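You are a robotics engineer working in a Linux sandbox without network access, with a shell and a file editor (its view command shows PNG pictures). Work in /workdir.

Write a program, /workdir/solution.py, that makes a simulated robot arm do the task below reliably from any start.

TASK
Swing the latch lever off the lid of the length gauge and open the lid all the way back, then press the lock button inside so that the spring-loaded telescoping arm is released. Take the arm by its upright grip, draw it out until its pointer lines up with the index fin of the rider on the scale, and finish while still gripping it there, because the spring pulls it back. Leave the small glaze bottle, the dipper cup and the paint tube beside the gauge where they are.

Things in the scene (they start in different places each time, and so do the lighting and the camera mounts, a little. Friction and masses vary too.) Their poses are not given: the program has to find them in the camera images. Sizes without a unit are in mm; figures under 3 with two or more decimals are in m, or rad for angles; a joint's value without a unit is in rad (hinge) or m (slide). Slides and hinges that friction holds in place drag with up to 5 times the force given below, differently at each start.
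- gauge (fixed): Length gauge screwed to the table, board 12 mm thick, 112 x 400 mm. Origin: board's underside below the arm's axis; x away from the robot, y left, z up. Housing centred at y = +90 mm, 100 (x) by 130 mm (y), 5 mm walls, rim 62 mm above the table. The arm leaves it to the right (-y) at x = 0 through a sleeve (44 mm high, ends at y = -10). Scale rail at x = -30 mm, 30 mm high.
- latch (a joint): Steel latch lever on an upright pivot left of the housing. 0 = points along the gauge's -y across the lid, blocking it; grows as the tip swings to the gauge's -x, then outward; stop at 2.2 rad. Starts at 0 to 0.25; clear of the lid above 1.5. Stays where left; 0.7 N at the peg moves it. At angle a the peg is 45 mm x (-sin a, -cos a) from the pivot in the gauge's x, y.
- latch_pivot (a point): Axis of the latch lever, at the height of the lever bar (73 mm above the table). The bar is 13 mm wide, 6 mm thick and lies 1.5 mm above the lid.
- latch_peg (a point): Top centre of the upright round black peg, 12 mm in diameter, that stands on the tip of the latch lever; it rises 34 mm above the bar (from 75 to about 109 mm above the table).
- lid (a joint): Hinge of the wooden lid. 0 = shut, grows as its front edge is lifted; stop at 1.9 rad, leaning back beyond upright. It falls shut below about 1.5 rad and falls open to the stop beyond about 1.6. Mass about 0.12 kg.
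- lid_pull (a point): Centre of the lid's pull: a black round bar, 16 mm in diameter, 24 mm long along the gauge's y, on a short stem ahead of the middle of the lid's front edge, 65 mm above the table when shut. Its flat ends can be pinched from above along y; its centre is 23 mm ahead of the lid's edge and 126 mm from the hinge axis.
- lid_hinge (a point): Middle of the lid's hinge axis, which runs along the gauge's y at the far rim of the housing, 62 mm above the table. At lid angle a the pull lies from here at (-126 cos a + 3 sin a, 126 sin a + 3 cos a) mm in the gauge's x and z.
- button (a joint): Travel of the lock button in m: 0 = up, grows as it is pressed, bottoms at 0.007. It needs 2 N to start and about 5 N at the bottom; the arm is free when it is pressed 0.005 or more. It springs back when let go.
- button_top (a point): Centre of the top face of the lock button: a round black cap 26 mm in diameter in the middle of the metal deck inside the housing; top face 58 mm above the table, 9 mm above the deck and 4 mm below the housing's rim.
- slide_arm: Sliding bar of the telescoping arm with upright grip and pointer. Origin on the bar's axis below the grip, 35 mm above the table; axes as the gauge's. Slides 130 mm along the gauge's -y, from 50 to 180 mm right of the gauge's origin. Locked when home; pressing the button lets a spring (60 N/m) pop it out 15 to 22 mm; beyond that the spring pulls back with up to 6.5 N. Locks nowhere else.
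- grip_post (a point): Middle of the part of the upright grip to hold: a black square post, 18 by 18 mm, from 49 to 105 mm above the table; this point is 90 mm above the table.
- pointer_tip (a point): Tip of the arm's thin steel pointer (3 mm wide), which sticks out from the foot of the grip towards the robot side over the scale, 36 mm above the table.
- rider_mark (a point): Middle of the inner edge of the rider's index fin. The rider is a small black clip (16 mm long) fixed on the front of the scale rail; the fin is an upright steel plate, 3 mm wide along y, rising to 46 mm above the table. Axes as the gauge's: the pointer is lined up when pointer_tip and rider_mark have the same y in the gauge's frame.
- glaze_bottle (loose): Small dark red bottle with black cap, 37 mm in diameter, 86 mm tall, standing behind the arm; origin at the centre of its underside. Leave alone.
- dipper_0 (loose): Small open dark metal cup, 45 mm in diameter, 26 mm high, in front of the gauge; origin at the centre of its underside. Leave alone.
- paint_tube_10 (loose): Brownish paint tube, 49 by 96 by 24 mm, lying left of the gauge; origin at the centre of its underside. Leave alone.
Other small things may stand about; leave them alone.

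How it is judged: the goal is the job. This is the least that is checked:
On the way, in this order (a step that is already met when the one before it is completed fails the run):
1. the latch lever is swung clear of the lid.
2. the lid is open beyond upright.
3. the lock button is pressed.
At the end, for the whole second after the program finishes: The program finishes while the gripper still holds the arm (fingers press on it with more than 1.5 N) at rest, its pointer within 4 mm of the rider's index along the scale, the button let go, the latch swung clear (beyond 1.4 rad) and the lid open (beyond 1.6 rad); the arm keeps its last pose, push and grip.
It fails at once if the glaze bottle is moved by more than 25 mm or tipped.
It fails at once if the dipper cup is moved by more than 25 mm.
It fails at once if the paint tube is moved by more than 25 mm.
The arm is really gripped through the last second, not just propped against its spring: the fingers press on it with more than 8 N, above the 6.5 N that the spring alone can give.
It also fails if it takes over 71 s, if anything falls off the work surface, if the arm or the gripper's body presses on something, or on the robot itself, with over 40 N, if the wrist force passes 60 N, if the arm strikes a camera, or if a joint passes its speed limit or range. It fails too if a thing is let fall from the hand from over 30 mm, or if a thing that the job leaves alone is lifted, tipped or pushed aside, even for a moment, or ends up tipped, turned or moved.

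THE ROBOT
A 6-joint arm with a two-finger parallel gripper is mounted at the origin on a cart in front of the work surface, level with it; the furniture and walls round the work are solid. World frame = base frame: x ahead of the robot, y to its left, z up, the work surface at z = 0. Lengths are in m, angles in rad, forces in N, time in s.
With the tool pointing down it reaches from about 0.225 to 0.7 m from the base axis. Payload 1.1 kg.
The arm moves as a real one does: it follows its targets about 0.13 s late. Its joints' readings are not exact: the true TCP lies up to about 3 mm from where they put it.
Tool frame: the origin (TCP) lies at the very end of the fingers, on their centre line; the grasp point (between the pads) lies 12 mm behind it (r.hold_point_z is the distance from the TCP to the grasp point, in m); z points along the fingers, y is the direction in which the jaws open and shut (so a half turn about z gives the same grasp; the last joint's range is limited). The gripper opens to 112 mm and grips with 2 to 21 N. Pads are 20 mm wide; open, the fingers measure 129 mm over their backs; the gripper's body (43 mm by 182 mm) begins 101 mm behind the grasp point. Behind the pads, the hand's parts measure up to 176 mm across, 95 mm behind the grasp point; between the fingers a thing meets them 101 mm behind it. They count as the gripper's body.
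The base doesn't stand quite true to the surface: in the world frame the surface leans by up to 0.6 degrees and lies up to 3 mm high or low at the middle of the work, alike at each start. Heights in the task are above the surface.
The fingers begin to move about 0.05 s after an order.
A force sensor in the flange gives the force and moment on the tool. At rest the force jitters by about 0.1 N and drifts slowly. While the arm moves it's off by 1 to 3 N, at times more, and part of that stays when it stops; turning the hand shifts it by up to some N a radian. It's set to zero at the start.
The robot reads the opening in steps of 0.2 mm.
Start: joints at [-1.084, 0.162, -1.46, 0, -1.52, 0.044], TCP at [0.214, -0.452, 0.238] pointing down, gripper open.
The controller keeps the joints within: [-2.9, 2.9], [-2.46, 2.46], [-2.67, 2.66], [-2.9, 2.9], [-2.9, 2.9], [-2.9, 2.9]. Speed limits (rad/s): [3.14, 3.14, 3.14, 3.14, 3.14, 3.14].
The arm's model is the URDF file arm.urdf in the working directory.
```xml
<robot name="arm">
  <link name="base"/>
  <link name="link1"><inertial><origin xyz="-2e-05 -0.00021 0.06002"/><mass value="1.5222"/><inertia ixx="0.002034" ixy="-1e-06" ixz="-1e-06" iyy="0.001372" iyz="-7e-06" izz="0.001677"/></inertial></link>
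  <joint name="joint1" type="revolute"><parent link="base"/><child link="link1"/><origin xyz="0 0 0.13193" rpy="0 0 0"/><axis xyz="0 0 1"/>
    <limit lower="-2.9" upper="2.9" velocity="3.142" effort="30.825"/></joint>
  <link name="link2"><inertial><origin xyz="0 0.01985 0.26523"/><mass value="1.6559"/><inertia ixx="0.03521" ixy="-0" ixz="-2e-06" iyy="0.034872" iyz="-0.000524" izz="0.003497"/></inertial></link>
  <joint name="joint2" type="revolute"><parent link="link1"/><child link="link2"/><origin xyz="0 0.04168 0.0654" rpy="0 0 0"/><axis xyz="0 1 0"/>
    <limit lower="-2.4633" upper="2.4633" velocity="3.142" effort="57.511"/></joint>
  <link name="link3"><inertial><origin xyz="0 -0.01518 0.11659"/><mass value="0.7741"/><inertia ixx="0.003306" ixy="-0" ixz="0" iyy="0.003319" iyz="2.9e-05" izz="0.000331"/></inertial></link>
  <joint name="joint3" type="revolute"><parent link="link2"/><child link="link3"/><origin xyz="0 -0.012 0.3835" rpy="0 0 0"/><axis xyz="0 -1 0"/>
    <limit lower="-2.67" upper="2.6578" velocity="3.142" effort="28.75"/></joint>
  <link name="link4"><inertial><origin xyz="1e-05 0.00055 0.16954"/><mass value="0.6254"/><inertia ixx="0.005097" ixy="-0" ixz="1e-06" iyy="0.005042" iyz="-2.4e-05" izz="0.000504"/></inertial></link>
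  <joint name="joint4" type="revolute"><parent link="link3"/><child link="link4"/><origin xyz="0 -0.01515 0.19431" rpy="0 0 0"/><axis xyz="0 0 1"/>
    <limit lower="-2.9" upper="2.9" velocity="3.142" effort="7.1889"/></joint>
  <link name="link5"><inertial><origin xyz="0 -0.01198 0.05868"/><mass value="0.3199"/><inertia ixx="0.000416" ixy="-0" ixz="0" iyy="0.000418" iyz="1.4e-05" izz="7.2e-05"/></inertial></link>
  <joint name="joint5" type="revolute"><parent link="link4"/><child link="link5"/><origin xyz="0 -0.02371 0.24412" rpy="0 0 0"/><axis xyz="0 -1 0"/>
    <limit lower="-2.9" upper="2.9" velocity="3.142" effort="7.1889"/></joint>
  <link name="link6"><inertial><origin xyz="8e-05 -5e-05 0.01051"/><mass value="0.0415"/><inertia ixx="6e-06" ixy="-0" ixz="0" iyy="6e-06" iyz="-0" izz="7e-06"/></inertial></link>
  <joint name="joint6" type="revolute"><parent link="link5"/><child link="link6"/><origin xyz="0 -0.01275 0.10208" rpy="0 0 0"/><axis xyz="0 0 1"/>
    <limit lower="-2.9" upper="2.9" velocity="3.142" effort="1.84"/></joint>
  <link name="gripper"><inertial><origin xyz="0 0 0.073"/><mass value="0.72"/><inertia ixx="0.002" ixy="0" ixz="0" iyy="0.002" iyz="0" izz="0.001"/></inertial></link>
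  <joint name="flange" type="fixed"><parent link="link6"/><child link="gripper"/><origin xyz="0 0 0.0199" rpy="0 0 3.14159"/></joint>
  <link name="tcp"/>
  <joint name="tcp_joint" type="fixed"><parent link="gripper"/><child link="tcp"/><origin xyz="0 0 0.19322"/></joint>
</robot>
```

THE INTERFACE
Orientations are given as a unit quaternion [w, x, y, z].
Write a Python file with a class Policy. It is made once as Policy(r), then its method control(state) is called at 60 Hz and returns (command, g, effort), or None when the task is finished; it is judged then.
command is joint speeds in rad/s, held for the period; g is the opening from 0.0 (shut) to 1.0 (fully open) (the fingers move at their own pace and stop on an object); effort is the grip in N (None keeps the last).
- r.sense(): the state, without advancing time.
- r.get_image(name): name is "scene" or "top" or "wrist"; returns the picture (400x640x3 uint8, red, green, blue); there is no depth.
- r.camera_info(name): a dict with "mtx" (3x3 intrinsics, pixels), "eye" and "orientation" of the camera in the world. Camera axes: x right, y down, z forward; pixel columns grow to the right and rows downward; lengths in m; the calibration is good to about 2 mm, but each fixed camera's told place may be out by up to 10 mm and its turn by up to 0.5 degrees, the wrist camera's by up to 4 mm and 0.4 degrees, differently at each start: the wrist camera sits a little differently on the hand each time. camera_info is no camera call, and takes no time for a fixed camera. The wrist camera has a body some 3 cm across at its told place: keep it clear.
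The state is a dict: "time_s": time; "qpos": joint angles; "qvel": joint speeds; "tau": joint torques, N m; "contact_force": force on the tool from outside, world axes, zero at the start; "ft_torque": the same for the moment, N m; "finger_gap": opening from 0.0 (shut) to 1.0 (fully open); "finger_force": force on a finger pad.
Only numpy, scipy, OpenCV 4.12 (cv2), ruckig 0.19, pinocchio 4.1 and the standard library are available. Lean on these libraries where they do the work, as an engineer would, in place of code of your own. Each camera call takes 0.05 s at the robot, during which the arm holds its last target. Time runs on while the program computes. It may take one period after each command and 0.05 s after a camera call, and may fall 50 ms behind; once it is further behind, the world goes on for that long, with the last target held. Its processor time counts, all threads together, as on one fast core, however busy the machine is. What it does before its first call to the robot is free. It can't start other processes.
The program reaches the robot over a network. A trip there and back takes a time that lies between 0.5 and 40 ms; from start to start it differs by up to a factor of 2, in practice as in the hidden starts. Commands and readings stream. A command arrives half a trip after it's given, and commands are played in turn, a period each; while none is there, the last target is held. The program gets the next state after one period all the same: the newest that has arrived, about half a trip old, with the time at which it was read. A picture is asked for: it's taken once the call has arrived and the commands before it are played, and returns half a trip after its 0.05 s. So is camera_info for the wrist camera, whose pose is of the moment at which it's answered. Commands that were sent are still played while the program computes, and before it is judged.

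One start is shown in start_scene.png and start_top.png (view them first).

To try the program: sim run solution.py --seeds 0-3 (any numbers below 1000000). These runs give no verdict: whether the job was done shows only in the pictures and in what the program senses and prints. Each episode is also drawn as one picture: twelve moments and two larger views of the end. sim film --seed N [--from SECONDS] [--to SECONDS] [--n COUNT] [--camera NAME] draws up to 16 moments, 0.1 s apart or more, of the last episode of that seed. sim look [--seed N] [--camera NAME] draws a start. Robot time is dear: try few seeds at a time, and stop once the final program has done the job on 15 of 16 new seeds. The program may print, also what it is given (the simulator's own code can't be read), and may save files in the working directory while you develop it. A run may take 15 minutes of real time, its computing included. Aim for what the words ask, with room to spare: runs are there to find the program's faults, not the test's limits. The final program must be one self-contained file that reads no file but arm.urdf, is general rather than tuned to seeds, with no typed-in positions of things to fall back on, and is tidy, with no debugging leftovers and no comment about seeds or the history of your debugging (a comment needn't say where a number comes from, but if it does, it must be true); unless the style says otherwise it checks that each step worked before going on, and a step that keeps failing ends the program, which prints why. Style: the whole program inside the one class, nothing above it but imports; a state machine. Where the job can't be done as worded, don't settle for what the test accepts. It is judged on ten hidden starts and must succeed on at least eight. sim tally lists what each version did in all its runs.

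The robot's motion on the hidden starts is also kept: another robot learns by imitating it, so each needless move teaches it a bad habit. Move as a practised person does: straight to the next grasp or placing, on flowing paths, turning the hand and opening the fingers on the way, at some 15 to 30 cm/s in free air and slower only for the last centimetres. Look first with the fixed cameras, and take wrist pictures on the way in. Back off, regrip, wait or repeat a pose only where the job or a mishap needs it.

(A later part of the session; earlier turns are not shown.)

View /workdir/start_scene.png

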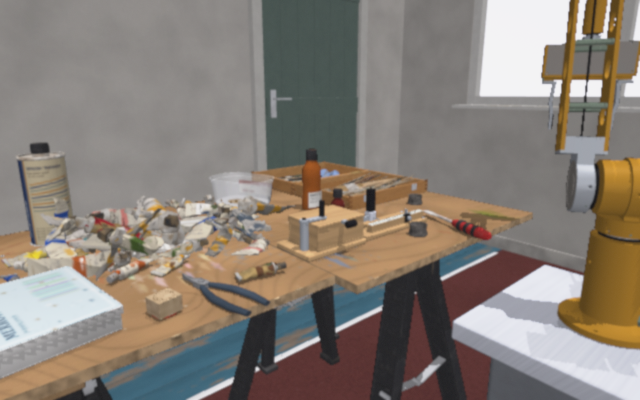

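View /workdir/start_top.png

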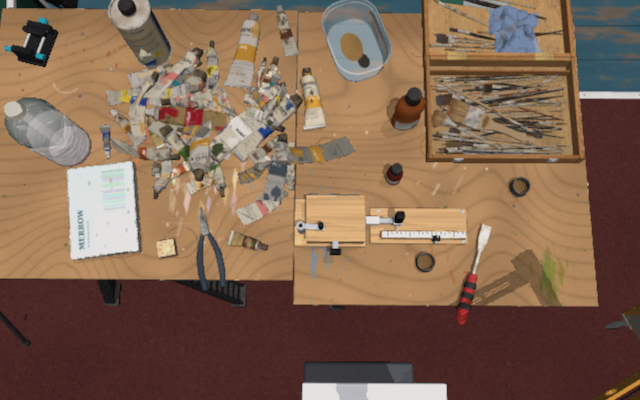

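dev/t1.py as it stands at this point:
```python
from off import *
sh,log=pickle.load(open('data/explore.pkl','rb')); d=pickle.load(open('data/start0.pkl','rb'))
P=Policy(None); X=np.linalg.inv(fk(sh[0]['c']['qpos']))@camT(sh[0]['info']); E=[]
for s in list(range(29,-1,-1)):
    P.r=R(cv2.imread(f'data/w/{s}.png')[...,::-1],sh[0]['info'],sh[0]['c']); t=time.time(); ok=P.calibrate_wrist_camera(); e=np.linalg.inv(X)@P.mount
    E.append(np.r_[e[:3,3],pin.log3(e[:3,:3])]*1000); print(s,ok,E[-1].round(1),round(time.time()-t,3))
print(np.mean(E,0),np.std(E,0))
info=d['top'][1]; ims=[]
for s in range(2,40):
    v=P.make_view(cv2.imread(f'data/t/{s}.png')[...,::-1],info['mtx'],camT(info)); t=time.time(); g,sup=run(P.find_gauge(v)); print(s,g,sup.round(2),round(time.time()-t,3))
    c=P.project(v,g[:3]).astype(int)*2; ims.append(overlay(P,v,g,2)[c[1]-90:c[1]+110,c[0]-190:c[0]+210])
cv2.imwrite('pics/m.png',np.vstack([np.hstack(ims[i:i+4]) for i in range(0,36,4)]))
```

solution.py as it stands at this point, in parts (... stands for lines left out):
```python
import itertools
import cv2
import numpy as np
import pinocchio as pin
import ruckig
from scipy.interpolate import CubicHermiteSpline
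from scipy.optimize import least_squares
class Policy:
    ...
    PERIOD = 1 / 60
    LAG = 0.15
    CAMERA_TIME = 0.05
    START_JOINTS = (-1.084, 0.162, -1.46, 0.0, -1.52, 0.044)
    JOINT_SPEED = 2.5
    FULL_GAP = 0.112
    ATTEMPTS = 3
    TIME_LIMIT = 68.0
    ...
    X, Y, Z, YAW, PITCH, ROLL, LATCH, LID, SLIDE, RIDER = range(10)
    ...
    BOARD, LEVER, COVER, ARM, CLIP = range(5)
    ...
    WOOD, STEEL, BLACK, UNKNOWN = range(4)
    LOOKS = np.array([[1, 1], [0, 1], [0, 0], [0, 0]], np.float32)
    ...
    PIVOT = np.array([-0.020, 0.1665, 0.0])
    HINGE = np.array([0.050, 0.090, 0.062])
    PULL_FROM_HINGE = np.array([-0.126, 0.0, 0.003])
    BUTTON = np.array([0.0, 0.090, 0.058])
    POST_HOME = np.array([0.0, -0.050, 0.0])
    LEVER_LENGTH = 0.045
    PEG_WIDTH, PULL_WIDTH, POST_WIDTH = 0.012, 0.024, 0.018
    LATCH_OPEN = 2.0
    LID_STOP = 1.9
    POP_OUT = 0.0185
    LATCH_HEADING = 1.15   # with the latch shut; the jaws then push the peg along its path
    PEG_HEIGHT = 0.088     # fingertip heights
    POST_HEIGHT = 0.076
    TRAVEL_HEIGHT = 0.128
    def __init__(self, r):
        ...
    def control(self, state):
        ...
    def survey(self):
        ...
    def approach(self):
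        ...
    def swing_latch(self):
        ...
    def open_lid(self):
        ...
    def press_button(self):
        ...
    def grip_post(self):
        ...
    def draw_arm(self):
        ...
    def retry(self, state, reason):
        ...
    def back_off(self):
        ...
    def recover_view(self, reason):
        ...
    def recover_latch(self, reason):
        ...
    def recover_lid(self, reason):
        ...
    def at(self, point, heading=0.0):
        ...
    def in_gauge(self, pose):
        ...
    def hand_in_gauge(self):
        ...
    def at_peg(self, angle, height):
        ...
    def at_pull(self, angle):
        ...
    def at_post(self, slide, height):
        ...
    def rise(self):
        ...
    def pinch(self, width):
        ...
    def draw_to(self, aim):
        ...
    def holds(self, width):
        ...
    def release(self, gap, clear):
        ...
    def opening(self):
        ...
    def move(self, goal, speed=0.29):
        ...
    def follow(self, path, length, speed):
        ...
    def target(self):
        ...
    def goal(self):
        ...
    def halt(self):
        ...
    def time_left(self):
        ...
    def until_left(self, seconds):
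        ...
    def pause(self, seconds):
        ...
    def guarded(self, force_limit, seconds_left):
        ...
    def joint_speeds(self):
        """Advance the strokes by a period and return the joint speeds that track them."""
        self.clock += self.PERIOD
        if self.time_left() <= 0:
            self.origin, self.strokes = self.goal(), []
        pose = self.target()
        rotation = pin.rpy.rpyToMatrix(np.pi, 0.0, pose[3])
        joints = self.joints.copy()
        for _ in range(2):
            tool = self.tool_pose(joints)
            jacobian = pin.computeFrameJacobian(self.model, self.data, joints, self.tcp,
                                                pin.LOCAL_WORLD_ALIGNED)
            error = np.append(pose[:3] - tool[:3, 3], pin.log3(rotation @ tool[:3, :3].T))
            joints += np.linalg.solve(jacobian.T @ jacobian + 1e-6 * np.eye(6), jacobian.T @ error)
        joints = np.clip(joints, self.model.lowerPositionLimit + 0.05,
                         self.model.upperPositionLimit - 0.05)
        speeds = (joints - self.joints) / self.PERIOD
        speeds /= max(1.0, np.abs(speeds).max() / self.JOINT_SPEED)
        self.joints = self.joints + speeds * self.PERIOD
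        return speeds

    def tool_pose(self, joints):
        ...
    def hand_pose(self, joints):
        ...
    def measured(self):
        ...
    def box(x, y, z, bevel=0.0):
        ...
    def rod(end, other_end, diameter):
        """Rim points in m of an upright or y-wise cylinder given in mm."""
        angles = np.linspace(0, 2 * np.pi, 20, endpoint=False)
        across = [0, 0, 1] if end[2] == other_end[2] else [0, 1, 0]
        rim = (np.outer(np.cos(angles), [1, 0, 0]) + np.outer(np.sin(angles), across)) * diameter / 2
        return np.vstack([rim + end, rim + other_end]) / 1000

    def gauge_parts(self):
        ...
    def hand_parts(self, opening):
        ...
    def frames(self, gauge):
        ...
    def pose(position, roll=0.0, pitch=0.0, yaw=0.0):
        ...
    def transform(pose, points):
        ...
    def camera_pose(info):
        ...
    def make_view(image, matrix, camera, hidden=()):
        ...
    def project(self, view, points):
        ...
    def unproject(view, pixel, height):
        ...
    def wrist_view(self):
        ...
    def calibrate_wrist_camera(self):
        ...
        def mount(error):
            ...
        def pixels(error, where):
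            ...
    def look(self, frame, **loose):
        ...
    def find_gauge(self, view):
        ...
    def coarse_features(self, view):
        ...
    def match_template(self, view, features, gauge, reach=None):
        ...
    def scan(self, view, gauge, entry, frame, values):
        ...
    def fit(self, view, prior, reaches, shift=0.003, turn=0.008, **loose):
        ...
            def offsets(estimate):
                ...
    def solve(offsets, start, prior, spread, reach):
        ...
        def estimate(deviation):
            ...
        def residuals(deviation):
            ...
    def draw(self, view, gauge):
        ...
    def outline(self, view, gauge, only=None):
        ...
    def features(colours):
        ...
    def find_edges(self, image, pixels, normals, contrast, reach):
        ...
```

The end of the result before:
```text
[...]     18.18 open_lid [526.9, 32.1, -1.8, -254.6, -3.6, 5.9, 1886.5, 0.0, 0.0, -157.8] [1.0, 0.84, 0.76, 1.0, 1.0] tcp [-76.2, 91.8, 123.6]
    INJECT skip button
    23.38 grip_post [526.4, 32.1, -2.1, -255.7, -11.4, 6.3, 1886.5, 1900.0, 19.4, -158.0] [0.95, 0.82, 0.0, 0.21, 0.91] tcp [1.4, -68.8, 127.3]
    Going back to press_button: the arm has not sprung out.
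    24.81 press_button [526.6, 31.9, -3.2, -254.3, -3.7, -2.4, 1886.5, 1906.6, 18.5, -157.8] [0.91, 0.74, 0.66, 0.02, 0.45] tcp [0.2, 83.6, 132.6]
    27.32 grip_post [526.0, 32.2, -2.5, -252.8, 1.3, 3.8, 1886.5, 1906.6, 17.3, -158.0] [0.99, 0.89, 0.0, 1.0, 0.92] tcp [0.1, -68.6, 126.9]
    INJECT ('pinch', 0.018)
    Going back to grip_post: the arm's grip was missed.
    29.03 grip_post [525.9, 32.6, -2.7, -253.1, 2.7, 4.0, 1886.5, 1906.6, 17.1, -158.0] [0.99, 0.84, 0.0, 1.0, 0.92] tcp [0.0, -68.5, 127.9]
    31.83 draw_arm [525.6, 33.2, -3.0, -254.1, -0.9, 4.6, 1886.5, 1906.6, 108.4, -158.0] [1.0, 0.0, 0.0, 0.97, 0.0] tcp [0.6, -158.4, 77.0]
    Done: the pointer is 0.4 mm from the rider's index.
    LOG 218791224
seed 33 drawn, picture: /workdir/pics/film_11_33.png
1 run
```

```bash
cd /workdir; awk 'length>100{print FILENAME": "FNR": "length}' solution.py; cat solution.py
```

```text
solution.py: 185: 104
solution.py: 453: 101
solution.py: 486: 102
solution.py: 498: 102
solution.py: 542: 103
solution.py: 571: 101
solution.py: 579: 107
solution.py: 629: 101
solution.py: 630: 101
solution.py: 634: 113
solution.py: 670: 102
solution.py: 673: 103
solution.py: 702: 103
solution.py: 715: 104
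solution.py: 724: 104
solution.py: 729: 103
solution.py: 730: 105
solution.py: 732: 104
solution.py: 734: 112
solution.py: 754: 110
import itertools

import cv2
import numpy as np
import pinocchio as pin
import ruckig
from scipy.interpolate import CubicHermiteSpline
from scipy.optimize import least_squares


class Policy:
    """Unlatches and opens the length gauge, frees its arm and draws it to the rider.

    States: survey > approach > swing_latch > open_lid > press_button > grip_post > draw_arm.
    Each state is a generator that yields once a control period and returns the next state.

    Seeing: the outlines of a model of the gauge are fitted to the edges in a picture.
    Moving: the hand points down; its pose (x, y, z, heading) is a sum of smooth strokes
    that overlap in time, which rounds the corners and lets a picture correct a move under way.
    """

    PERIOD = 1 / 60
    LAG = 0.15
    CAMERA_TIME = 0.05
    START_JOINTS = (-1.084, 0.162, -1.46, 0.0, -1.52, 0.044)
    JOINT_SPEED = 2.5
    FULL_GAP = 0.112
    ATTEMPTS = 3
    TIME_LIMIT = 68.0

    # Entries of the gauge estimate: its pose in the world, then its moving parts.
    X, Y, Z, YAW, PITCH, ROLL, LATCH, LID, SLIDE, RIDER = range(10)
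    # Frames that the model's parts are fixed to.
    BOARD, LEVER, COVER, ARM, CLIP = range(5)
    # Surfaces, and how each looks as (warmth of colour, lightness).
    WOOD, STEEL, BLACK, UNKNOWN = range(4)
    LOOKS = np.array([[1, 1], [0, 1], [0, 0], [0, 0]], np.float32)

    # Points in the gauge's frame.
    PIVOT = np.array([-0.020, 0.1665, 0.0])
    HINGE = np.array([0.050, 0.090, 0.062])
    PULL_FROM_HINGE = np.array([-0.126, 0.0, 0.003])
    BUTTON = np.array([0.0, 0.090, 0.058])
    POST_HOME = np.array([0.0, -0.050, 0.0])
    LEVER_LENGTH = 0.045
    PEG_WIDTH, PULL_WIDTH, POST_WIDTH = 0.012, 0.024, 0.018

    LATCH_OPEN = 2.0
    LID_STOP = 1.9
    POP_OUT = 0.0185
    LATCH_HEADING = 1.15   # with the latch shut; the jaws then push the peg along its path
    PEG_HEIGHT = 0.088     # fingertip heights
    POST_HEIGHT = 0.076
    TRAVEL_HEIGHT = 0.128

    def __init__(self, r):
        cv2.setNumThreads(1)
        self.r = r
        self.model = pin.buildModelFromUrdf("arm.urdf")
        self.data = self.model.createData()
        self.tcp = self.model.getFrameId("tcp")
        self.parts = self.gauge_parts()

        self.joints = np.array(self.START_JOINTS)
        self.origin = self.hand_pose(self.joints)
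        self.strokes = []
        self.clock = self.arrival = 0.0
        self.gap, self.effort = self.FULL_GAP, 8.0

        self.now = None
        self.gauge = np.zeros(10)
        self.mount = None
        self.wrist_matrix = None
        self.failures = {}
        self.states = {step.__name__: step for step in (
            self.survey, self.approach, self.swing_latch, self.open_lid,
            self.press_button, self.grip_post, self.draw_arm)}
        self.state = "survey"
        self.routine = self.survey()

    def control(self, state):
        self.now = state
        if state["time_s"] > self.TIME_LIMIT:
            print(f"Giving up in {self.state}: out of time.")
            return None
        while self.state in self.states:
            try:
                next(self.routine)
                return self.joint_speeds(), self.gap / self.FULL_GAP, self.effort
            except StopIteration as finished:
                self.state = finished.value
                if self.state in self.states:
                    self.routine = self.states[self.state]()
        return None

    # ------------------------------------------------------------------ states

    def survey(self):
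        """Find the gauge with the top camera and calibrate the wrist camera on the pads."""
        info = self.r.camera_info("top")
        view = self.make_view(self.r.get_image("top"), info["mtx"], self.camera_pose(info))
        gauge, support = yield from self.find_gauge(view)
        if support[self.BOARD] < 0.5:
            return self.retry("survey", "the top camera does not show the gauge")
        if not self.calibrate_wrist_camera():
            return self.retry("survey", "the wrist camera does not show the finger pads")
        self.gauge = gauge
        return "approach"

    def approach(self):
        """Head for the latch; passing over the scale, locate the gauge and the rider."""
        self.gap = 0.036
        self.move(self.at_peg(self.gauge[self.LATCH], self.TRAVEL_HEIGHT))
        while self.hand_in_gauge()[1] < -0.080 and self.time_left() > 0:
            yield
        view = self.wrist_view()
        gauge = self.match_template(view, self.coarse_features(view), self.gauge, reach=22)[1]
        yield
        gauge, support = yield from self.fit(view, gauge, (10, 5, 3), shift=0.015)
        if support[self.BOARD] < 0.5:
            return (yield from self.recover_view("the wrist camera does not show the gauge"))
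        gauge = yield from self.scan(view, gauge, self.RIDER, self.CLIP,
                                     np.arange(-0.185, -0.065, 0.004))
        gauge, support = yield from self.fit(view, gauge, (4, 3), RIDER=0.005, LATCH=0.1)
        if support[self.CLIP] < 0.4:
            return (yield from self.recover_view("the rider is not seen on the scale"))
        self.gauge = gauge
        return "swing_latch"

    def swing_latch(self):
        """Pinch the peg and carry it round the pivot, turning the hand with the lever."""
        self.gap, self.effort = 0.036, 7.0
        self.move(self.at_peg(self.gauge[self.LATCH], self.TRAVEL_HEIGHT))
        yield from self.until_left(0.15)
        self.move(self.at_peg(self.gauge[self.LATCH], self.PEG_HEIGHT), 0.09)
        yield from self.pause(0.1)
        if not (yield from self.look(self.LEVER, LATCH=0.1)):
            return (yield from self.recover_latch("the latch is not where it was expected"))
        start = self.gauge[self.LATCH]
        self.move(self.at_peg(start, self.PEG_HEIGHT))
        if not (yield from self.pinch(self.PEG_WIDTH)):
            return (yield from self.recover_latch("the latch's peg was missed"))

        sweep = self.LATCH_OPEN - start
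        self.follow(lambda u: self.at_peg(start + u * sweep, self.PEG_HEIGHT),
                    abs(sweep) * self.LEVER_LENGTH, 0.08)
        if not (yield from self.guarded(25.0, -0.1)) or not self.holds(self.PEG_WIDTH):
            return (yield from self.recover_latch("the latch jammed or its peg slipped"))
        lever = self.PIVOT - self.hand_in_gauge()
        self.gauge[self.LATCH] = np.arctan2(lever[0], lever[1])
        yield from self.release(0.044, self.PEG_WIDTH + 0.001)
        self.rise()
        yield from self.until_left(0.28)
        return "open_lid"

    def open_lid(self):
        """Pinch the ends of the pull and carry it round the hinge to the stop."""
        self.gap, self.effort = 0.044, 10.0
        grasp = self.at_pull(0.0)
        self.move(grasp + [0, 0, self.TRAVEL_HEIGHT - self.in_gauge(grasp)[2], 0])
        yield from self.until_left(0.25)
        self.move(grasp, 0.13)
        yield from self.pause(0.2)
        if not (yield from self.look(self.LEVER, LATCH=0.15)) or self.gauge[self.LATCH] < 1.6:
            return (yield from self.recover_latch("the latch is not clear of the lid"))
        self.move(self.at_pull(0.0))
        if not (yield from self.pinch(self.PULL_WIDTH)):
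            return (yield from self.recover_lid("the lid's pull was missed"))

        sweep = self.LID_STOP - 0.005
        self.follow(lambda u: self.at_pull(u * sweep),
                    sweep * np.linalg.norm(self.PULL_FROM_HINGE), 0.20)
        if not (yield from self.guarded(25.0, -0.15)) or not self.holds(self.PULL_WIDTH):
            return (yield from self.recover_lid("the lid jammed or its pull slipped"))
        self.gauge[self.LID] = self.LID_STOP
        yield from self.release(0.040, self.PULL_WIDTH + 0.001)
        return "press_button"

    def press_button(self):
        """Come down on the button with shut fingers and press until it bottoms."""
        height = max(self.in_gauge(self.goal())[2] + 0.005, self.TRAVEL_HEIGHT)
        self.move(self.at([*self.BUTTON[:2], height]))
        yield from self.until_left(0.35)
        self.move(self.at(self.BUTTON + [0, 0, 0.003]), 0.22)
        while np.linalg.norm((self.hand_in_gauge() - self.BUTTON)[:2]) > 0.020 and self.time_left() > 0:
            if self.hand_in_gauge()[0] < self.HINGE[0]:
                self.gap = 0.0
            yield
        self.gap = 0.0
        if not (yield from self.look(self.COVER, LID=0.05)) or self.gauge[self.LID] < 1.7:
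            return (yield from self.recover_lid("the lid did not stay open"))
        self.move(self.at(self.BUTTON + [0, 0, 0.003]))
        yield from self.until_left(0.12)

        unloaded = self.now["contact_force"][2]
        self.move(self.at(self.BUTTON - [0, 0, 0.012]), 0.025)
        force, pressed = 0.0, False
        while self.time_left() > -0.3 and force < 15.0 and not pressed:
            yield
            force = self.now["contact_force"][2] - unloaded
            pressed = force > 5.0 and self.BUTTON[2] - self.hand_in_gauge()[2] > 0.005
        self.halt()
        self.rise()
        if not pressed:
            yield from self.until_left(0.0)
            return self.retry("press_button", "the button did not go down")
        yield from self.until_left(0.35)
        return "grip_post"

    def grip_post(self):
        """Check that the arm has sprung out and take its grip, the jaws along the slide."""
        self.gap, self.effort = 0.042, 20.0
        self.gauge[self.SLIDE] = self.POP_OUT
        self.move(self.at_post(self.POP_OUT, self.TRAVEL_HEIGHT))
        yield from self.until_left(0.15)
        self.move(self.at_post(self.POP_OUT, self.POST_HEIGHT), 0.10)
        yield from self.pause(0.12)
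        seen = yield from self.look(self.ARM, SLIDE=0.005, RIDER=0.001)
        if not seen or self.gauge[self.SLIDE] < 0.008:
            yield from self.back_off()
            return self.retry("press_button", "the arm has not sprung out")
        self.move(self.at_post(self.gauge[self.SLIDE], self.POST_HEIGHT))
        if not (yield from self.pinch(self.POST_WIDTH)):
            yield from self.back_off()
            return self.retry("grip_post", "the arm's grip was missed")
        return "draw_arm"

    def draw_arm(self):
        """Draw the arm to the rider, check the alignment in a picture and hold still."""
        aim = self.gauge[self.RIDER]
        for _ in range(self.ATTEMPTS):
            if not (yield from self.draw_to(aim)):
                yield from self.back_off()
                return self.retry("grip_post", "the arm jammed or its grip slipped")
            self.gauge[self.SLIDE] = self.POST_HOME[1] - self.hand_in_gauge()[1]
            if not (yield from self.look(self.ARM, SLIDE=0.003)):
                continue
            short = self.POST_HOME[1] - self.gauge[self.SLIDE] - self.gauge[self.RIDER]
            if abs(short) < 0.0015:
                print(f"Done: the pointer is {abs(short) * 1000:.1f} mm from the rider's index.")
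                return "done"
            aim = self.hand_in_gauge()[1] - short
        print("Giving up in draw_arm: the pointer is not seen to line up with the rider.")
        return "failed"

    # ---------------------------------------------------------------- recovery

    def retry(self, state, reason):
        """The state to go on with after a mishap, or "failed" if it keeps happening."""
        self.failures[state] = self.failures.get(state, 0) + 1
        if self.failures[state] >= self.ATTEMPTS:
            print(f"Giving up in {self.state}: {reason}.")
            return "failed"
        print(f"Going back to {state}: {reason}.")
        return state

    def back_off(self):
        self.halt()
        yield from self.release(0.048, 0.040)
        self.rise()
        yield from self.until_left(-self.LAG)

    def recover_view(self, reason):
        self.move(self.at([-0.070, -0.060, 0.170]))
        yield from self.until_left(-self.LAG)
        return self.retry("approach", reason)

    def recover_latch(self, reason):
        yield from self.back_off()
        self.gauge = yield from self.scan(self.wrist_view(), self.gauge, self.LATCH, self.LEVER,
                                          np.arange(0.0, 2.25, 0.07))
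        return self.retry("swing_latch", reason)

    def recover_lid(self, reason):
        yield from self.back_off()
        self.move(self.at([*self.BUTTON[:2], 0.205]))
        yield from self.until_left(-self.LAG)
        self.gauge = yield from self.scan(self.wrist_view(), self.gauge, self.LID, self.COVER,
                                          (0.0, self.LID_STOP))
        return self.retry("press_button" if self.gauge[self.LID] else "open_lid", reason)

    # ------------------------------------------------- hand poses at the gauge

    def at(self, point, heading=0.0):
        """Hand pose for a fingertip point and a heading given in the gauge's frame."""
        board = self.frames(self.gauge)[self.BOARD]
        return np.append(self.transform(board, np.asarray(point)), self.gauge[self.YAW] + heading)

    def in_gauge(self, pose):
        board = self.frames(self.gauge)[self.BOARD]
        return self.transform(np.linalg.inv(board), pose[:3])

    def hand_in_gauge(self):
        return self.in_gauge(self.measured())

    def at_peg(self, angle, height):
        lever = self.LEVER_LENGTH * np.array([-np.sin(angle), -np.cos(angle), 0.0])
        return self.at(self.PIVOT + lever + [0, 0, height], self.LATCH_HEADING - angle)

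    def at_pull(self, angle):
        pull = self.HINGE + pin.rpy.rpyToMatrix(0.0, angle, 0.0) @ self.PULL_FROM_HINGE
        return self.at(pull - [0, 0, 0.010])

    def at_post(self, slide, height):
        return self.at(self.POST_HOME + [0, -slide, height])

    def rise(self):
        climb = max(self.TRAVEL_HEIGHT - self.in_gauge(self.goal())[2], 0.0)
        self.move(self.goal() + [0, 0, climb, 0])

    # ---------------------------------------------------------------- gripping

    def pinch(self, width):
        """Finish the descent and shut the fingers; True if they hold a thing of that width."""
        if not (yield from self.guarded(15.0, 0.08)):
            return False
        self.gap = 0.0
        deadline = self.clock + 1.0
        while self.clock < deadline:
            yield
            if self.holds(width) and self.now["finger_force"] > 0.6 * self.effort:
                return True
        return False

    def draw_to(self, aim):
        """Bring the held arm to that y of the gauge; False if it jams or slips.
< truncated lines 347-503 >
...     ]

    def hand_parts(self, opening):
        """Generous convex hulls, in the tool frame, of what hides the scene from the wrist camera."""
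        inner = opening * 500 - 1
        hulls = [self.box((-10, 10), (-100, 100), (-130, -95))]
        for side in (-1, 1):
            tip, knuckle, root = (
                self.box((-half, half), (side * inner, side * (inner + thickness)), (z,))
                for half, thickness, z in ((11, 12, 1), (11, 15, -36), (11, 36, -95)))
            hulls += [np.vstack([tip, knuckle]), np.vstack([knuckle, root])]
        return hulls

    def frames(self, gauge):
        """World poses of the board, latch lever, lid, sliding arm and rider."""
        return self.pose(gauge[:3], gauge[self.ROLL], gauge[self.PITCH], gauge[self.YAW]) @ np.array([
            np.eye(4),
            self.pose(self.PIVOT, yaw=-gauge[self.LATCH]),
            self.pose(self.HINGE, pitch=gauge[self.LID]),
            self.pose(self.POST_HOME - [0, gauge[self.SLIDE], 0]),
            self.pose([0, gauge[self.RIDER], 0])])

    @staticmethod
    def pose(position, roll=0.0, pitch=0.0, yaw=0.0):
        matrix = np.eye(4)
        matrix[:3, :3], matrix[:3, 3] = pin.rpy.rpyToMatrix(roll, pitch, yaw), position
        return matrix

    @staticmethod
    def transform(pose, points):
        return points @ pose[:3, :3].T + pose[:3, 3]

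    # ----------------------------------------------------------------- cameras

    @staticmethod
    def camera_pose(info):
        return pin.SE3(pin.Quaternion(*info["orientation"]).normalized().matrix(),
                       np.asarray(info["eye"])).homogeneous

    @staticmethod
    def make_view(image, matrix, camera, hidden=()):
        return {"image": image.astype(np.float32), "camera": camera, "hidden": hidden,
                "projection": matrix @ np.linalg.inv(camera)[:3]}

    def project(self, view, points):
        scaled = self.transform(view["projection"], points)
        return scaled[..., :2] / np.maximum(scaled[..., 2:], 0.005)

    @staticmethod
    def unproject(view, pixel, height):
        ray = np.linalg.solve(view["projection"][:, :3], [*pixel, 1.0])
        eye = view["camera"][:3, 3]
        return eye + ray * (height - eye[2]) / ray[2]

    def wrist_view(self):
        """A wrist picture, placed by the joint angles at the moment it was taken."""
        before = self.r.sense()
        image = self.r.get_image("wrist")
        after = self.r.sense()
        motion = CubicHermiteSpline(*([before[key], after[key]] for key in ("time_s", "qpos", "qvel")))
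        tool = self.tool_pose(motion(after["time_s"] - self.CAMERA_TIME))
        hidden = [self.transform(tool, hull) for reading in (before, after)
                  for hull in self.hand_parts(reading["finger_gap"] * self.FULL_GAP)]
        return self.make_view(image, self.wrist_matrix, tool @ self.mount, hidden)

    def calibrate_wrist_camera(self):
        """Correct the camera's told place on the hand from the edges of the open pads."""
        image = self.r.get_image("wrist")
        info = self.r.camera_info("wrist")
        reading = self.r.sense()
        told = np.linalg.inv(self.tool_pose(reading["qpos"])) @ self.camera_pose(info)
        half = reading["finger_gap"] * self.FULL_GAP / 2 + 0.00275
        along = np.linspace(0.15, 0.75, 12)[:, None]
        points, steps, centres = [], [], []
        for side in (-1, 1):
            corner = np.array([0.0094, side * half, -0.0352])
            for edge in ([-0.0006, 0, 0.035], [-0.0188, 0, 0]):
                points += list(corner + along * edge)
                steps += [np.multiply(edge, 0.01)] * len(along)
                centres += [[0, side * half, -0.018]] * len(along)
        points, steps, centres = np.array(points), np.array(steps), np.array(centres)
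        contrast = np.tile([-0.5, 1.0], (len(points), 1))  # lighter outside the pad, but not wood
        spread = np.array([0.0025] * 3 + [0.004] * 3)

        def mount(error):
            return told @ self.pose(error[:3], *error[3:])

        def pixels(error, where):
            return self.project({"projection": info["mtx"] @ np.linalg.inv(mount(error))[:3]}, where)

        error = np.zeros(6)
        for reach in (14, 5, 3):
            expected = pixels(error, points)
            normals = (pixels(error, points + steps) - expected) @ [[0, -1], [1, 0]]
            normals *= np.sign(np.sum(normals * (expected - pixels(error, centres)), 1))[:, None]
            normals /= np.linalg.norm(normals, axis=1, keepdims=True)
            found, strength = self.find_edges(image.astype(np.float32), expected, normals, contrast, reach)
            error = self.solve(lambda e: np.sum((pixels(e, points) - found) * normals, 1),
                               error, np.zeros(6), spread, reach)
        self.mount, self.wrist_matrix = mount(error), info["mtx"]
        misfit = np.abs(np.sum((pixels(error, points) - found) * normals, 1))
        return np.mean((misfit < 1.0) & (strength > 0.1)) > 0.7

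    # ------------------------------------------------------------------ vision

    def look(self, frame, **loose):
        """Refine the estimate from a wrist picture; False if the frame's parts are not seen."""
        gauge, support = yield from self.fit(self.wrist_view(), self.gauge, (8, 4, 3), **loose)
        if support[frame] < 0.45:
            return False
        self.gauge = gauge
        return True

    def find_gauge(self, view):
        """Search the whole top picture for the shut gauge, over its plausible headings."""
        features = self.coarse_features(view)
        gauge = np.zeros(10)
        gauge[:3] = self.unproject(view, np.array(view["image"].shape[1::-1]) / 2, 0.0)
        gauge[[self.LATCH, self.RIDER]] = 0.125, -0.125  # drawn mid-range until they are measured
        matches = []
        for yaw in np.radians(np.arange(-36, 37, 4)):
            gauge[self.YAW] = yaw
            matches.append(self.match_template(view, features, gauge))
        gauge = min(matches, key=lambda match: match[0])[1]
        return (yield from self.fit(view, gauge, (5, 3), shift=0.015, turn=0.05, LATCH=0.1))

    def coarse_features(self, view):
        small = cv2.resize(view["image"], None, fx=0.5, fy=0.5, interpolation=cv2.INTER_AREA)
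        features = self.features(small)
        features[..., 1] += 1 - np.median(features[..., 1])
        return np.clip(features, 0, 1)

    def match_template(self, view, features, gauge, reach=None):
        """Slide a half-size drawing of the gauge over the picture: (cost, shifted estimate)."""
        numbers, surfaces = (drawing[::2, ::2] for drawing in self.draw(view, gauge)[:2])
        known = (surfaces != self.UNKNOWN) & (numbers > 0)
        if reach:
            features = cv2.copyMakeBorder(features, *[reach] * 4, cv2.BORDER_REPLICATE)
        left, top, width, height = cv2.boundingRect(known.astype(np.uint8))
        if not width:
            return np.inf, gauge.copy()
        window = np.s_[top:top + height, left:left + width]
        corner = np.array([left, top])
        if reach:
            features = features[top:top + height + 2 * reach, left:left + width + 2 * reach]
            corner = np.array([reach, reach])
        weight = known[window] * np.where(surfaces[window] == self.WOOD, 0.5, 1.0).astype(np.float32)
        costs = cv2.matchTemplate(features, self.LOOKS[surfaces[window]], cv2.TM_SQDIFF, mask=weight)
        cost, _, best, _ = cv2.minMaxLoc(costs)
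        anchor = gauge[:3] + [0, 0, 0.04]
        shifted = gauge.copy()
        shifted[:3] += self.unproject(view, self.project(view, anchor) + 2 * (best - corner), anchor[2]) - anchor
        return cost / np.sum(weight ** 2), shifted

    def scan(self, view, gauge, entry, frame, values):
        """Try values for one entry of the estimate; keep the one whose edges show best."""
        trial, scores = gauge.copy(), []
        for count, value in enumerate(values):
            trial[entry] = value
            _, _, pixels, normals, contrast = self.outline(view, trial, frame)
            strength = self.find_edges(view["image"], pixels, normals, contrast, 2)[1]
            scores.append(np.sum(np.minimum(strength, 1.0)) / (len(strength) + 4))
            if count % 5 == 4:
                yield
        trial[entry] = values[np.argmax(scores)]
        return trial

    def fit(self, view, prior, reaches, shift=0.003, turn=0.008, **loose):
        """Fit the model's outlines to the picture, seeking edges within each reach in turn.

        The keywords say how uncertain the prior is; joints that are not named stay fixed.
        Returns the estimate and, for each frame, the share of its outline that was found.
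        """
        spread = np.array([shift, shift, 0.002, turn, 0.006, 0.006, 0, 0, 0, 0])
        for name, value in loose.items():
            spread[getattr(self, name)] = value
        gauge = prior
        for reach in reaches:
            points, frames, pixels, normals, contrast = self.outline(view, gauge)
            found, strength = self.find_edges(view["image"], pixels, normals, contrast, reach)
            clear = strength > 0.2

            def offsets(estimate):
                poses = self.frames(estimate)[frames]
                world = np.einsum("nij,nj->ni", poses[:, :3, :3], points) + poses[:, :3, 3]
                return np.sum((self.project(view, world) - found) * normals, 1)

            gauge = self.solve(lambda estimate: offsets(estimate)[clear], gauge, prior, spread, reach)
            yield
        matched = clear & (np.abs(offsets(gauge)) < 1.2)
        return gauge, np.bincount(frames, matched, 5) / np.maximum(np.bincount(frames, minlength=5), 6)

    @staticmethod
    def solve(offsets, start, prior, spread, reach):
        """Robust least squares of pixel offsets, with a Gaussian prior on the free entries."""
        free = spread > 0
        tolerance = 0.2 * reach

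        def estimate(deviation):
            values = prior.copy()
            values[free] += deviation * spread[free]
            return values

        def residuals(deviation):
            pixels = offsets(estimate(deviation))
            return np.append(pixels / np.hypot(1, pixels / (2 * tolerance)), deviation)

        return estimate(least_squares(residuals, (start - prior)[free] / spread[free], method="lm",
                                      ftol=1e-2, max_nfev=60).x)

    def draw(self, view, gauge):
        """Paint the model: maps of part number and of surface, and the parts' outlines."""
        poses = self.frames(gauge)
        numbers = np.zeros(view["image"].shape[:2], np.uint8)
        shapes = [self.transform(poses[frame], points) for frame, _, points in self.parts]
        hulls = []
        for number, shape in enumerate(shapes + list(view["hidden"]), 1):
            pixels = self.project(view, shape)
            order = cv2.convexHull(pixels.astype(np.float32), returnPoints=False).ravel()
            cv2.fillConvexPoly(numbers, np.round(pixels[order] * 16).astype(np.int32), number, shift=4)
            hulls.append((np.append(order, order[0]), pixels))
        surfaces = np.full(256, self.UNKNOWN, np.uint8)
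        surfaces[:len(self.parts) + 1] = [self.WOOD] + [surface for _, surface, _ in self.parts]
        return numbers, cv2.LUT(numbers, surfaces), hulls

    def outline(self, view, gauge, only=None):
        """Visible samples of the steel and black parts' outlines.

        Returns their points, frames, pixels, outward normals and the contrast to expect.
        """
        numbers, surfaces, hulls = self.draw(view, gauge)
        rows = []
        for number, ((frame, surface, points), (order, pixels)) in enumerate(zip(self.parts, hulls), 1):
            if surface not in (self.STEEL, self.BLACK) or only not in (None, frame):
                continue
            corners = np.hstack([points[order], pixels[order]])
            sides = np.diff(corners, axis=0)
            lengths = np.hypot(sides[:, 3], sides[:, 4]) + 1e-9
            counts = np.diff(np.round(np.cumsum(np.sqrt(lengths * np.minimum(lengths, 16)) / 2.5)),
                             prepend=0).astype(int)
            side = np.repeat(np.arange(len(sides)), counts)
            along = (np.arange(len(side)) - (np.cumsum(counts) - counts)[side] + 1) / (counts[side] + 1)
            normals = sides[side][:, [4, 3]] * [1, -1] / lengths[side, None]
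            rows.append(np.hstack([corners[side] + along[:, None] * sides[side], normals,
                                   np.tile([number, frame, surface], (len(side), 1))]))
        rows = np.vstack(rows)
        rows = rows[np.all((rows[:, 3:5] > 5) & (rows[:, 3:5] < np.array(numbers.shape[::-1]) - 6), 1)]
        points, normals, (number, frames, surface) = rows[:, :3], rows[:, 5:7], rows[:, 7:].astype(int).T
        poses = self.frames(gauge)[frames]
        pixels = self.project(view, np.einsum("nij,nj->ni", poses[:, :3, :3], points) + poses[:, :3, 3])
        pixels = np.clip(pixels, 3, np.array(numbers.shape[::-1]) - 4)
        inside, outside = (tuple(np.round(pixels + step * normals).astype(int).T[::-1]) for step in (-1.5, 2.5))
        beyond = surfaces[outside]
        keep = (numbers[inside] == number) & (beyond != surface) & (beyond != self.UNKNOWN)
        contrast = self.LOOKS[beyond] - self.LOOKS[surface]
        return points[keep], frames[keep], pixels[keep], normals[keep], contrast[keep]

    @staticmethod
    def features(colours):
        """(warmth, lightness): wood is warm in light and in shadow; steel and black are not."""
        green, blue = colours[..., 1], colours[..., 2]
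        return np.stack([np.clip((green - blue) / (green + blue + 30) / 0.19, 0, 1),
                         np.log(green + 15) / 1.4], -1)

    def find_edges(self, image, pixels, normals, contrast, reach):
        """Along each normal, the place where the expected contrast shows best, and how well."""
        if not len(pixels):
            return pixels, np.zeros(0)
        steps = np.arange(-reach - 2, reach + 2.1, 0.5)
        lines = (pixels[:, None] + steps[:, None] * normals[:, None]).astype(np.float32)
        colours = cv2.remap(image, lines, None, cv2.INTER_LINEAR, borderMode=cv2.BORDER_REPLICATE)
        signal = np.einsum("nsf,nf->ns", self.features(colours), contrast / np.sum(contrast ** 2, 1)[:, None])
        rise = signal[:, 6:-2] - signal[:, 2:-6]
        best = np.argmax(rise - 0.015 * np.abs(steps[4:-4]), 1)
        rows = np.arange(len(pixels))
        # The share of the inner colour across the edge gives its place to a fraction of a pixel.
        across = colours[rows[:, None], best[:, None] + np.arange(9)]
        change = across[:, :1] - across[:, -1:]
        inner = np.sum((across - across[:, -1:]) * change, 2) / (np.sum(change ** 2, 2) + 1)
        offset = steps[best] + np.trapezoid(np.clip(inner, 0, 1), dx=0.5)
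        return pixels + offset[:, None] * normals, rise[rows, best]
```

```bash
cd /workdir; python dev/t1.py | sed 's/ [0-9.]*$//' > /tmp/before.txt; python - <<'E'
s=open('solution.py').read()
def rep(a,b):
    global s
    assert s.count(a)==1,a
    s=s.replace(a,b)
rep('''        while np.linalg.norm((self.hand_in_gauge() - self.BUTTON)[:2]) > 0.020 and self.time_left() > 0:
            if self.hand_in_gauge()[0] < self.HINGE[0]:
                self.gap = 0.0
            yield
''','''        while self.time_left() > 0:
            hand = self.hand_in_gauge()
            if np.linalg.norm((hand - self.BUTTON)[:2]) < 0.020:
                break
            if hand[0] < self.HINGE[0]:  # the fingers have left the pull behind
                self.gap = 0.0
            yield
''')
rep("joints += np.linalg.solve(jacobian.T @ jacobian + 1e-6 * np.eye(6), jacobian.T @ error)","damped = jacobian.T @ jacobian + 1e-6 * np.eye(6)\n            joints += np.linalg.solve(damped, jacobian.T @ error)")
rep("""        rim = (np.outer(np.cos(angles), [1, 0, 0]) + np.outer(np.sin(angles), across)) * diameter / 2
""","""        circle = np.outer(np.cos(angles), [1, 0, 0]) + np.outer(np.sin(angles), across)
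        rim = circle * diameter / 2
""")
rep("Generous convex hulls, in the tool frame, of what hides the scene from the wrist camera.","Generous hulls, in the tool frame, of what hides the scene from the wrist camera.")
rep("inner = opening * 500 - 1","inner = 1000 * opening / 2 - 1")
rep("""        return self.pose(gauge[:3], gauge[self.ROLL], gauge[self.PITCH], gauge[self.YAW]) @ np.array([
""","""        board = self.pose(gauge[:3], gauge[self.ROLL], gauge[self.PITCH], gauge[self.YAW])
        return board @ np.array([
""")
rep("""        motion = CubicHermiteSpline(*([before[key], after[key]] for key in ("time_s", "qpos", "qvel")))
""","""        times, angles, speeds = ([before[key], after[key]] for key in ("time_s", "qpos", "qvel"))
        motion = CubicHermiteSpline(times, angles, speeds)
""")
rep('''        image = self.r.get_image("wrist")
        info = self.r.camera_info("wrist")''','''        image = self.r.get_image("wrist").astype(np.float32)
        info = self.r.camera_info("wrist")''')
rep("self.find_edges(image.astype(np.float32), expected","self.find_edges(image, expected")
rep("""        half = reading["finger_gap"]""","""
        # Samples along the two edges where each black pad meets its grey finger.
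        half = reading["finger_gap"]""")
rep("""            return self.project({"projection": info["mtx"] @ np.linalg.inv(mount(error))[:3]}, where)
""","""            projection = info["mtx"] @ np.linalg.inv(mount(error))[:3]
            return self.project({"projection": projection}, where)
""")
rep("""        if reach:
            features = cv2.copyMakeBorder(features, *[reach] * 4, cv2.BORDER_REPLICATE)
""","")
rep("""        if reach:
            features = features[top""","""        if reach:
            features = cv2.copyMakeBorder(features, *[reach] * 4, cv2.BORDER_REPLICATE)
            features = features[top""")
rep("""        weight = known[window] * np.where(surfaces[window] == self.WOOD, 0.5, 1.0).astype(np.float32)
        costs = cv2.matchTemplate(features, self.LOOKS[surfaces[window]], cv2.TM_SQDIFF, mask=weight)
""","""        template = self.LOOKS[surfaces[window]]
        weight = (known * np.where(surfaces == self.WOOD, 0.5, 1.0))[window].astype(np.float32)
        costs = cv2.matchTemplate(features, template, cv2.TM_SQDIFF, mask=weight)
""")
rep("""        shifted = gauge.copy()
        shifted[:3] += self.unproject(view, self.project(view, anchor) + 2 * (best - corner), anchor[2]) - anchor
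""","""        pixel = self.project(view, anchor) + 2 * (best - corner)
        shifted = gauge.copy()
        shifted[:3] += self.unproject(view, pixel, anchor[2]) - anchor
""")
rep("""                poses = self.frames(estimate)[frames]
                world = np.einsum("nij,nj->ni", poses[:, :3, :3], points) + poses[:, :3, 3]
                return np.sum((self.project(view, world) - found) * normals, 1)

            gauge = self.solve(lambda estimate: offsets(estimate)[clear], gauge, prior, spread, reach)
""","""                return np.sum((self.place(view, estimate, frames, points) - found) * normals, 1)

            gauge = self.solve(lambda trial: offsets(trial)[clear], gauge, prior, spread, reach)
""")
rep("""        return gauge, np.bincount(frames, matched, 5) / np.maximum(np.bincount(frames, minlength=5), 6)
""","""        expected = np.maximum(np.bincount(frames, minlength=5), 6)
        return gauge, np.bincount(frames, matched, minlength=5) / expected

    def place(self, view, gauge, frames, points):
        \"\"\"Pixels of model points, each given in its own frame.\"\"\"
        poses = self.frames(gauge)[frames]
        world = np.einsum("nij,nj->ni", poses[:, :3, :3], points) + poses[:, :3, 3]
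        return self.project(view, world)
""")
rep("""            cv2.fillConvexPoly(numbers, np.round(pixels[order] * 16).astype(np.int32), number, shift=4)
""","""            polygon = np.round(pixels[order] * 16).astype(np.int32)
            cv2.fillConvexPoly(numbers, polygon, number, shift=4)
""")
i=s.index("        rows = []\n        for number, ((frame"); j=s.index("        beyond = surfaces[outside]")
s=s[:i]+'''        rows = []
        for number, (frame, surface, points) in enumerate(self.parts, 1):
            if surface not in (self.STEEL, self.BLACK) or only not in (None, frame):
                continue
            order, pixels = hulls[number - 1]
            corners = np.hstack([points[order], pixels[order]])
            sides = np.diff(corners, axis=0)
            lengths = np.hypot(sides[:, 3], sides[:, 4]) + 1e-9
            # Long sides are sampled more thinly, so that they do not outvote the small parts.
            shares = np.sqrt(lengths * np.minimum(lengths, 16)) / 2.5
            totals = np.round(np.cumsum(shares)).astype(int)
            counts = np.diff(totals, prepend=0)
            side = np.repeat(np.arange(len(sides)), counts)
            along = (np.arange(len(side)) - (totals - counts)[side] + 1) / (counts[side] + 1)
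            normals = sides[side][:, [4, 3]] * [1, -1] / lengths[side, None]
            rows.append(np.hstack([corners[side] + along[:, None] * sides[side], normals,
                                   np.tile([number, frame, surface], (len(side), 1))]))
        rows = np.vstack(rows)
        size = np.array(numbers.shape[::-1])
        rows = rows[np.all((rows[:, 3:5] > 5) & (rows[:, 3:5] < size - 6), 1)]
        points, normals = rows[:, :3], rows[:, 5:7]
        number, frames, surface = rows[:, 7:].astype(int).T
        pixels = np.clip(self.place(view, gauge, frames, points), 3, size - 4)
        inside, outside = (tuple(np.round(pixels + step * normals).astype(int).T[::-1])
                           for step in (-1.5, 2.5))
'''+s[j:]
rep("""        signal = np.einsum("nsf,nf->ns", self.features(colours), contrast / np.sum(contrast ** 2, 1)[:, None])
""","""        weights = contrast / np.sum(contrast ** 2, 1)[:, None]
        signal = np.einsum("nsf,nf->ns", self.features(colours), weights)
""")
open('solution.py','w').write(s)
E
awk 'length>100{print FNR": "length}' solution.py; python dev/t1.py | sed 's/ [0-9.]*$//' | diff - /tmp/before.txt && echo same; sim run solution.py --seeds 100-107
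```

```text
same
seed 100: ran (18.76 s, 0.12 s of it while the program computed)
  peaks (forces smoothed over 0.04 s; joint_speed as a share of its limit): {'wrist_N': 11.49, 'joint_speed': 0.68}
  printed:
    Going back to approach: the rider is not seen on the scale.
    Done: the pointer is 0.4 mm from the rider's index.
seed 101: ran (16.07 s, 0.13 s of it while the program computed)
  peaks (forces smoothed over 0.04 s; joint_speed as a share of its limit): {'wrist_N': 6.28, 'joint_speed': 0.65}
  printed:
    Done: the pointer is 0.8 mm from the rider's index.
seed 102: ran (17.02 s, 0.14 s of it while the program computed)
  peaks (forces smoothed over 0.04 s; joint_speed as a share of its limit): {'wrist_N': 9.91, 'joint_speed': 0.67}
  printed:
    Done: the pointer is 0.6 mm from the rider's index.
seed 103: ran (16.72 s, 0.14 s of it while the program computed)
  peaks (forces smoothed over 0.04 s; joint_speed as a share of its limit): {'wrist_N': 10.75, 'joint_speed': 0.68}
  printed:
    Done: the pointer is 0.8 mm from the rider's index.
seed 104: ran (16.65 s, 0.12 s of it while the program computed)
  peaks (forces smoothed over 0.04 s; joint_speed as a share of its limit): {'wrist_N': 8.24, 'joint_speed': 0.64}
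  printed:
    Done: the pointer is 0.6 mm from the rider's index.
seed 105: ran (16.29 s, 0.12 s of it while the program computed)
  peaks (forces smoothed over 0.04 s; joint_speed as a share of its limit): {'wrist_N': 7.55, 'joint_speed': 0.67}
  printed:
    Done: the pointer is 0.8 mm from the rider's index.
seed 106: ran (15.87 s, 0.11 s of it while the program computed)
  peaks (forces smoothed over 0.04 s; joint_speed as a share of its limit): {'wrist_N': 8.86, 'joint_speed': 0.68}
  printed:
    Done: the pointer is 1.4 mm from the rider's index.
seed 107: ran (16.94 s, 0.1 s of it while the program computed)
  peaks (forces smoothed over 0.04 s; joint_speed as a share of its limit): {'wrist_N': 10.41, 'joint_speed': 0.66}
  printed:
    Done: the pointer is 0.3 mm from the rider's index.
seed 100 drawn, picture: /workdir/pics/film_19_100.png
seed 101 drawn, picture: /workdir/pics/film_19_101.png
seed 102 drawn, picture: /workdir/pics/film_19_102.png
seed 103 drawn, picture: /workdir/pics/film_19_103.png
seed 104 drawn, picture: /workdir/pics/film_19_104.png
seed 105 drawn, picture: /workdir/pics/film_19_105.png
seed 106 drawn, picture: /workdir/pics/film_19_106.png
seed 107 drawn, picture: /workdir/pics/film_19_107.png
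8 run
```

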